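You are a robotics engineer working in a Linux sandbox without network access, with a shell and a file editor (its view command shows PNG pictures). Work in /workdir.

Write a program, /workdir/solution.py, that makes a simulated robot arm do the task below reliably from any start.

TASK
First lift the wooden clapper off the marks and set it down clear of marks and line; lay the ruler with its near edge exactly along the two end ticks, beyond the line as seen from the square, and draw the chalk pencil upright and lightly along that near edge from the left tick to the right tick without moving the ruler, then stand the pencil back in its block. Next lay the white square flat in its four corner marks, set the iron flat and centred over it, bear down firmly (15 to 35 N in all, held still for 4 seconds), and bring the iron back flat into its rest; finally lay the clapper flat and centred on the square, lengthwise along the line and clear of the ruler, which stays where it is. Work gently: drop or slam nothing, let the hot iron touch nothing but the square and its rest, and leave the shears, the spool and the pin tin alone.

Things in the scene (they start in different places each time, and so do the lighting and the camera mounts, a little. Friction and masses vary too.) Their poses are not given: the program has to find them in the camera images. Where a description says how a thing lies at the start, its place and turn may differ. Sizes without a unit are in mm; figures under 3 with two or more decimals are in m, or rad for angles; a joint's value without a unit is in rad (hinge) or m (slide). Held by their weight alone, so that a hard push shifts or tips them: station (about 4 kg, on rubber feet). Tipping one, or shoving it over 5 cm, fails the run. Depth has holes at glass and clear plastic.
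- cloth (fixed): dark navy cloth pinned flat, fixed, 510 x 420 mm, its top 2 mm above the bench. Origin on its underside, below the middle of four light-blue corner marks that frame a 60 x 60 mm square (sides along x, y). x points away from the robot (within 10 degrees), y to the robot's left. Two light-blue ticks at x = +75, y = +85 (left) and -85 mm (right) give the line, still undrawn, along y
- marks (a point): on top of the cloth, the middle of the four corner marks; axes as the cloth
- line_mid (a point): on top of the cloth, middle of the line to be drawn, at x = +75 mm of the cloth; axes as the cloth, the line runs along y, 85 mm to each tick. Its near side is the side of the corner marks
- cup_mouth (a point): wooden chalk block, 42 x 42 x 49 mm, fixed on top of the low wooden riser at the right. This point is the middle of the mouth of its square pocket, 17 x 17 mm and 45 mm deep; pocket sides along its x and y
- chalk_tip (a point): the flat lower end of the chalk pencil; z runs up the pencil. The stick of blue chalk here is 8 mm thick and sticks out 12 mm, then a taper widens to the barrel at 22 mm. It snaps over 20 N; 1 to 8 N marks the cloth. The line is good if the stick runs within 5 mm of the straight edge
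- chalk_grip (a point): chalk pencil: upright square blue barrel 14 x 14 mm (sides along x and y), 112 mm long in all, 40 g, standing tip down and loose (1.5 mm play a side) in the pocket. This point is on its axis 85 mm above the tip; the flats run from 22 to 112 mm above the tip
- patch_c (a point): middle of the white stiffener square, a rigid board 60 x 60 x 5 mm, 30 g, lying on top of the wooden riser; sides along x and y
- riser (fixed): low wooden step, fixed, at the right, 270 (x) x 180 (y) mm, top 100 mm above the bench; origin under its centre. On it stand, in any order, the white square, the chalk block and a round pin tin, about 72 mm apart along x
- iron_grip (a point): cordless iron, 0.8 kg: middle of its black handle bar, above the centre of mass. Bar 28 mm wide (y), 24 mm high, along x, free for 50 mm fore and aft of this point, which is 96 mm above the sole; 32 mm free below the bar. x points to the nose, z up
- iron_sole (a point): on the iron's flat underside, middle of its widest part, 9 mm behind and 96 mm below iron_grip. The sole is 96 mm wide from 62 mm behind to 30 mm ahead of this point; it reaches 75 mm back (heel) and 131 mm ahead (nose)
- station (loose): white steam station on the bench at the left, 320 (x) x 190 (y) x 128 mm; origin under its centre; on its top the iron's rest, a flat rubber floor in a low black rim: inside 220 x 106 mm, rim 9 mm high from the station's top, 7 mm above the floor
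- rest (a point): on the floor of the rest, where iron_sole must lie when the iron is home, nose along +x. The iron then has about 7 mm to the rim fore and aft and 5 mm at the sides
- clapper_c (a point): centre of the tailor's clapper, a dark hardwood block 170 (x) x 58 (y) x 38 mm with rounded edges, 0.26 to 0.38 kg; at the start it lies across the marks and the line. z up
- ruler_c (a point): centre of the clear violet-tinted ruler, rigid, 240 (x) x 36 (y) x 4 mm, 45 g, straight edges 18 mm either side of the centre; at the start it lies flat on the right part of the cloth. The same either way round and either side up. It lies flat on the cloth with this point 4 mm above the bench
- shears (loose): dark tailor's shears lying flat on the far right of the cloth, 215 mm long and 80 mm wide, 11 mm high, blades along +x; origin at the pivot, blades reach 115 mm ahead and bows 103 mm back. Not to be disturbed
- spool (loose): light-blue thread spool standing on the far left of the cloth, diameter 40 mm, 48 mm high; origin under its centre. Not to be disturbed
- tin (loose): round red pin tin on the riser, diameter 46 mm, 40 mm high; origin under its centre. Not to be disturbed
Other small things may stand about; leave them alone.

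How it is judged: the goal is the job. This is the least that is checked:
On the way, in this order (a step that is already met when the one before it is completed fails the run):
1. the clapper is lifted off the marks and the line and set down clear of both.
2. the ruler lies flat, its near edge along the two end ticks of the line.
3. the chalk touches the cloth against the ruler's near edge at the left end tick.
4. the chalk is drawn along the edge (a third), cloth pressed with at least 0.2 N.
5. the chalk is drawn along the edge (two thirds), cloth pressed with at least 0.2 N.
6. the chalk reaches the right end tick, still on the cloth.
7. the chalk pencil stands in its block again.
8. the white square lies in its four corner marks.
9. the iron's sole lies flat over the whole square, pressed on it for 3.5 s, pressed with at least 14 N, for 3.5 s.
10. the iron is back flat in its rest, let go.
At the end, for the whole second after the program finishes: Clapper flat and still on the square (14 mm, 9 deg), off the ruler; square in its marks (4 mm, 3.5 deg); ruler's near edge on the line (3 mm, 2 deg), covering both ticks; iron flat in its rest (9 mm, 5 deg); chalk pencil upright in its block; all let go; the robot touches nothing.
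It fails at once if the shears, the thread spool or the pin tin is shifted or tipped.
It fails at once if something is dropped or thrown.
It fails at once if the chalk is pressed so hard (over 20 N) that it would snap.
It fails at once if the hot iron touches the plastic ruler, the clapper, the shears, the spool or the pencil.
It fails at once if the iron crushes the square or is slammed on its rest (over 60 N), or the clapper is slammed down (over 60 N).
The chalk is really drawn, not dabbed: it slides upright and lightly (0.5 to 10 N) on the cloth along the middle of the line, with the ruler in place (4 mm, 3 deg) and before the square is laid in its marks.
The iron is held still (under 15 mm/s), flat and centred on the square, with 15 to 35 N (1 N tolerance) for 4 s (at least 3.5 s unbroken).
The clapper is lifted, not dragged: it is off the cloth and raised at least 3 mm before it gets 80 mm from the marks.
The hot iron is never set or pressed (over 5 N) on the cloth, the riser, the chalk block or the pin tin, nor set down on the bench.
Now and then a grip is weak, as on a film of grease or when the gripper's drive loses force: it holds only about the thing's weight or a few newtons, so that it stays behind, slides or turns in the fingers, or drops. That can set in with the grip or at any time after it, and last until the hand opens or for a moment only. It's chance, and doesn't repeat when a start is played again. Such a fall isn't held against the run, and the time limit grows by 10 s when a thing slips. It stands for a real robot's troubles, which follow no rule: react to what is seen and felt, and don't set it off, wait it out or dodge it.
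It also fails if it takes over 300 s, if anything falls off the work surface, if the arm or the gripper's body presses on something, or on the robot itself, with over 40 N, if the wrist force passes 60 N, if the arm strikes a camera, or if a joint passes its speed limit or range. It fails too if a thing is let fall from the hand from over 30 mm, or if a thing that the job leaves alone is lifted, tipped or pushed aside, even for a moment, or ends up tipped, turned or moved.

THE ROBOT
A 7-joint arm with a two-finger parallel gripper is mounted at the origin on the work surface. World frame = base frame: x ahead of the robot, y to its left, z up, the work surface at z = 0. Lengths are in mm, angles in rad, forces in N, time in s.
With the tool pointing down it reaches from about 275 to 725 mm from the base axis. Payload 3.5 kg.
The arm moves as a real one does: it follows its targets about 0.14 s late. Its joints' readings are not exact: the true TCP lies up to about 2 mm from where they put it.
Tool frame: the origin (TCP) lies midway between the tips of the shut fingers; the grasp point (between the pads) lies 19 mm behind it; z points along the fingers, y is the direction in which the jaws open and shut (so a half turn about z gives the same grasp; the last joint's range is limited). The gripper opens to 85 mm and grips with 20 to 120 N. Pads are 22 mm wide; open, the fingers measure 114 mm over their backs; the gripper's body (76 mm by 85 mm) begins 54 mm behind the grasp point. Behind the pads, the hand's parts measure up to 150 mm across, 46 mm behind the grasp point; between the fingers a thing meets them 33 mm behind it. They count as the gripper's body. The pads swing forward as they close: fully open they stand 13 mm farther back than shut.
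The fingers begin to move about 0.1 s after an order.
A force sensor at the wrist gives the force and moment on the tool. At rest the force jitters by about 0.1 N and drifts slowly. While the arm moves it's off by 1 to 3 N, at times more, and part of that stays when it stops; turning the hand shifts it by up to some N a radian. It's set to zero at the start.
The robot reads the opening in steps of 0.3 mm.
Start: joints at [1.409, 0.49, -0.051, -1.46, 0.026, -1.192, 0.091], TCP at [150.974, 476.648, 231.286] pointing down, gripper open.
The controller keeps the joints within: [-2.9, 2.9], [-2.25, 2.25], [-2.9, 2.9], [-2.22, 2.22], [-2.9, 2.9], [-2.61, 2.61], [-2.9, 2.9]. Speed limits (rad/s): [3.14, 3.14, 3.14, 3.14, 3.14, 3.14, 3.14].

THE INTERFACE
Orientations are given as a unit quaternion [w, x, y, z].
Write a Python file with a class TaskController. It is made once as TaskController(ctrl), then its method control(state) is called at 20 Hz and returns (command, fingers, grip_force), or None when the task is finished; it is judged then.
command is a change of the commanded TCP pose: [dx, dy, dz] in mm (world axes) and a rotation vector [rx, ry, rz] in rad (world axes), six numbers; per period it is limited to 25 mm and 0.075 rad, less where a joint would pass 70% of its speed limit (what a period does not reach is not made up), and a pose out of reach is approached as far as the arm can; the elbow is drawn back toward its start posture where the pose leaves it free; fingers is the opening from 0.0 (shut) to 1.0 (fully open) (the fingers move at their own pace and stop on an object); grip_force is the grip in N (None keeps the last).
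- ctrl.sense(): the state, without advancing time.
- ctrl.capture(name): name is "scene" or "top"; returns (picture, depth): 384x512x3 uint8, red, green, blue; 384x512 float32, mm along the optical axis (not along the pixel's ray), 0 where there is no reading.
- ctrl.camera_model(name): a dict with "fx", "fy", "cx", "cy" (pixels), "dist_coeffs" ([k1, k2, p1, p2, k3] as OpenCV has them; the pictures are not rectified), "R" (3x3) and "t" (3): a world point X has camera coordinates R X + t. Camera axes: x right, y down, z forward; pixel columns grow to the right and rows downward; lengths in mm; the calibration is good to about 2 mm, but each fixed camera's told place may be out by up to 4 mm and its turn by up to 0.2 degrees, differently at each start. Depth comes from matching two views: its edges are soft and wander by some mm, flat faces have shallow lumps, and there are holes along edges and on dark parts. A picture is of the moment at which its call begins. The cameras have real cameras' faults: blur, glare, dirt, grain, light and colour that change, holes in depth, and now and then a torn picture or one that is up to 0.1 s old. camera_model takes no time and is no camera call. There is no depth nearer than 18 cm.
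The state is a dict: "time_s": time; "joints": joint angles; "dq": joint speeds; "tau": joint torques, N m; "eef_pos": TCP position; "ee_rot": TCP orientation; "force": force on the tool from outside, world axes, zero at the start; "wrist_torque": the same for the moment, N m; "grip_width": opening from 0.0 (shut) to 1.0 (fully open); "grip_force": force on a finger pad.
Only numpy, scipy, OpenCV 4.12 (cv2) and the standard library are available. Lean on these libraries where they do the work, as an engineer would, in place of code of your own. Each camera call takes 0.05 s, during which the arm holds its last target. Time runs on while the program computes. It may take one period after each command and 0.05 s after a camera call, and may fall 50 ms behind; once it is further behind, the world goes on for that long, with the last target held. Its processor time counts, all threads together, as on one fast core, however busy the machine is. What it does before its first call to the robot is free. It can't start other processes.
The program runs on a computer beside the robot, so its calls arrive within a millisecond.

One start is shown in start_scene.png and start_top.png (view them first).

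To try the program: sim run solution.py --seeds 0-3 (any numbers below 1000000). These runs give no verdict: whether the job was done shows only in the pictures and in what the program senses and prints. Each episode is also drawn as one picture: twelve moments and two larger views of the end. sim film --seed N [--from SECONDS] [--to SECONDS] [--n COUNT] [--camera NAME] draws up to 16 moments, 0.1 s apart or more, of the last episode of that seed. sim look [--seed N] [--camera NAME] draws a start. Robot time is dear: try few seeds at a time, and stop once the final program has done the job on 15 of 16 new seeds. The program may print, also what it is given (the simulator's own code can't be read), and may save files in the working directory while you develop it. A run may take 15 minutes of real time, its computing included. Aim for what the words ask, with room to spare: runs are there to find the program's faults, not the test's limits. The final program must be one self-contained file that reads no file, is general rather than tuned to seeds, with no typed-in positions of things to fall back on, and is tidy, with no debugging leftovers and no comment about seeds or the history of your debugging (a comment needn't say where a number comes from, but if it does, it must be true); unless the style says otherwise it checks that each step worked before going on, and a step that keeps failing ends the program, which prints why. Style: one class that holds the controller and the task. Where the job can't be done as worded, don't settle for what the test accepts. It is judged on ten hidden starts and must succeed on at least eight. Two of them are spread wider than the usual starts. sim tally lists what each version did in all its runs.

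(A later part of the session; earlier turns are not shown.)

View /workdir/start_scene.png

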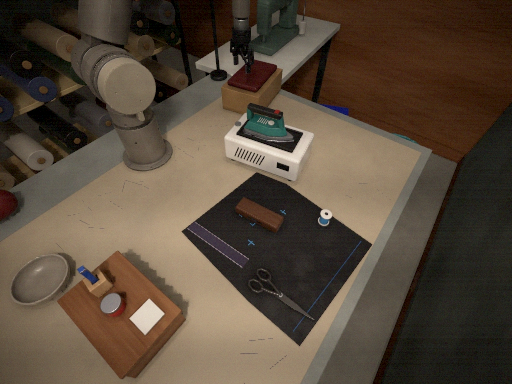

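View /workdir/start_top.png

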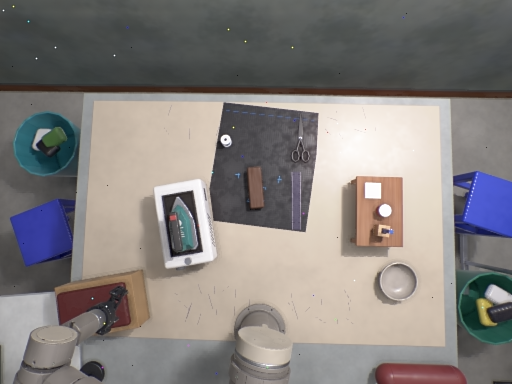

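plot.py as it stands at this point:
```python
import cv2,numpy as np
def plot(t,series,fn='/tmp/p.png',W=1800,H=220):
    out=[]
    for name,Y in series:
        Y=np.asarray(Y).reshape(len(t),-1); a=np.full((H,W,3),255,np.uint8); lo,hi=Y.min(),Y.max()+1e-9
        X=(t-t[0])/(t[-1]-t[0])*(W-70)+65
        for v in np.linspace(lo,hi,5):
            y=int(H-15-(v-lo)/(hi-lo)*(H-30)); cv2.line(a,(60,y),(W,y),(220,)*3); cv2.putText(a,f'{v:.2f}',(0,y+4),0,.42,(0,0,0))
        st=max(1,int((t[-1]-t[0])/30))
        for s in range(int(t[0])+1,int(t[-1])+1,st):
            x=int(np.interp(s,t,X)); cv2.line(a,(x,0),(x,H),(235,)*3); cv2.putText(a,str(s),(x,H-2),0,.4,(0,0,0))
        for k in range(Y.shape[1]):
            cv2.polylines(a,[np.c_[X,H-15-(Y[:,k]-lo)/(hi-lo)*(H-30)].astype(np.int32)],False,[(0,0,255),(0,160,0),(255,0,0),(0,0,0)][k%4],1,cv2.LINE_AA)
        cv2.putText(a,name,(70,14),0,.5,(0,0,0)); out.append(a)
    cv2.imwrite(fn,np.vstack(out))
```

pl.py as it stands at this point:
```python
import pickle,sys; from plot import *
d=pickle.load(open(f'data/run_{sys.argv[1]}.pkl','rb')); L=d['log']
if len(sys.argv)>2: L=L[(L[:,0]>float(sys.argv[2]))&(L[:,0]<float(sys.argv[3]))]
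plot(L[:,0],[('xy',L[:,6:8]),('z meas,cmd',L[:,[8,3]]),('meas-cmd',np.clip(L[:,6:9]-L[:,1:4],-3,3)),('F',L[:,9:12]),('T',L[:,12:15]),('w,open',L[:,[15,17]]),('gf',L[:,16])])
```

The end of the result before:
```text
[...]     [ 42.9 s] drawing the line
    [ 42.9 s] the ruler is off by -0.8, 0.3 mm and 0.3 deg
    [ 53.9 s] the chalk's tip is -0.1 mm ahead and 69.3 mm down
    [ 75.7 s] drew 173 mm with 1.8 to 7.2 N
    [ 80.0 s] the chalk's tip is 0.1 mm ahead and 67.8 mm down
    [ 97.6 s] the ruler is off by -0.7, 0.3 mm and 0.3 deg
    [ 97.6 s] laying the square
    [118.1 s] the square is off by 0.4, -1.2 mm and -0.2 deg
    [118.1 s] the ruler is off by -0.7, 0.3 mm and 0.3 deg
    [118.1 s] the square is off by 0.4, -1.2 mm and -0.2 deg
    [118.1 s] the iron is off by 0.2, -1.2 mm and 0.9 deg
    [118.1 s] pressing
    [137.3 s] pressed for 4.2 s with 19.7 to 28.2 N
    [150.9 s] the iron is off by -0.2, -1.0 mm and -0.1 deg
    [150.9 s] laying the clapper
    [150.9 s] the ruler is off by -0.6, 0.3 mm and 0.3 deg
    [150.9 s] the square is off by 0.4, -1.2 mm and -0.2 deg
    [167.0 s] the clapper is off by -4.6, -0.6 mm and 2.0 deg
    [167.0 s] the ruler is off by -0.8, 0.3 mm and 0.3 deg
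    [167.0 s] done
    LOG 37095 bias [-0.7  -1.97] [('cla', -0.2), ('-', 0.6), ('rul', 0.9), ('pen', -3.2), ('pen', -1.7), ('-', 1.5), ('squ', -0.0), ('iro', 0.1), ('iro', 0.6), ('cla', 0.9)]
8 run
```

```bash
cd /workdir; python3 - <<'E'
import pickle; from plot import *
d=pickle.load(open('data/run_24722.pkl','rb')); L=d['log']; L=L[(L[:,0]>58)&(L[:,0]<91)]; c=d['vars']['cloth']
n=np.array([np.cos(c[2]),np.sin(c[2])]); ac=lambda p:(p-c[:2])@n
dq=np.gradient(L[:,18:25],axis=0)*20
plot(L[:,0],[('F',L[:,9:12]),('across meas,cmd',np.c_[ac(L[:,6:8]),ac(L[:,1:3])]),('z meas,cmd',np.clip(L[:,[8,3]],66,70)),('y',L[:,7]),('dq2,4,6',np.clip(dq[:,[1,3,5]],-.01,.01)),('dq1,3,5',dq[:,[0,2,4]])],'/tmp/p1.png')
E
python3 pl.py 7038 8 17; cp /tmp/p.png /tmp/p2.png; python3 pl.py 939 8 18;  sim film --seed 14 --from 9.5 --to 16 --n 12; cp pics/$(ls -t pics | head -1) /tmp/f.png
```

View /tmp/p1.png

View /tmp/p2.png

View /tmp/p.png

View /tmp/f.png

```text
picture: /workdir/pics/part_2_14.png
```

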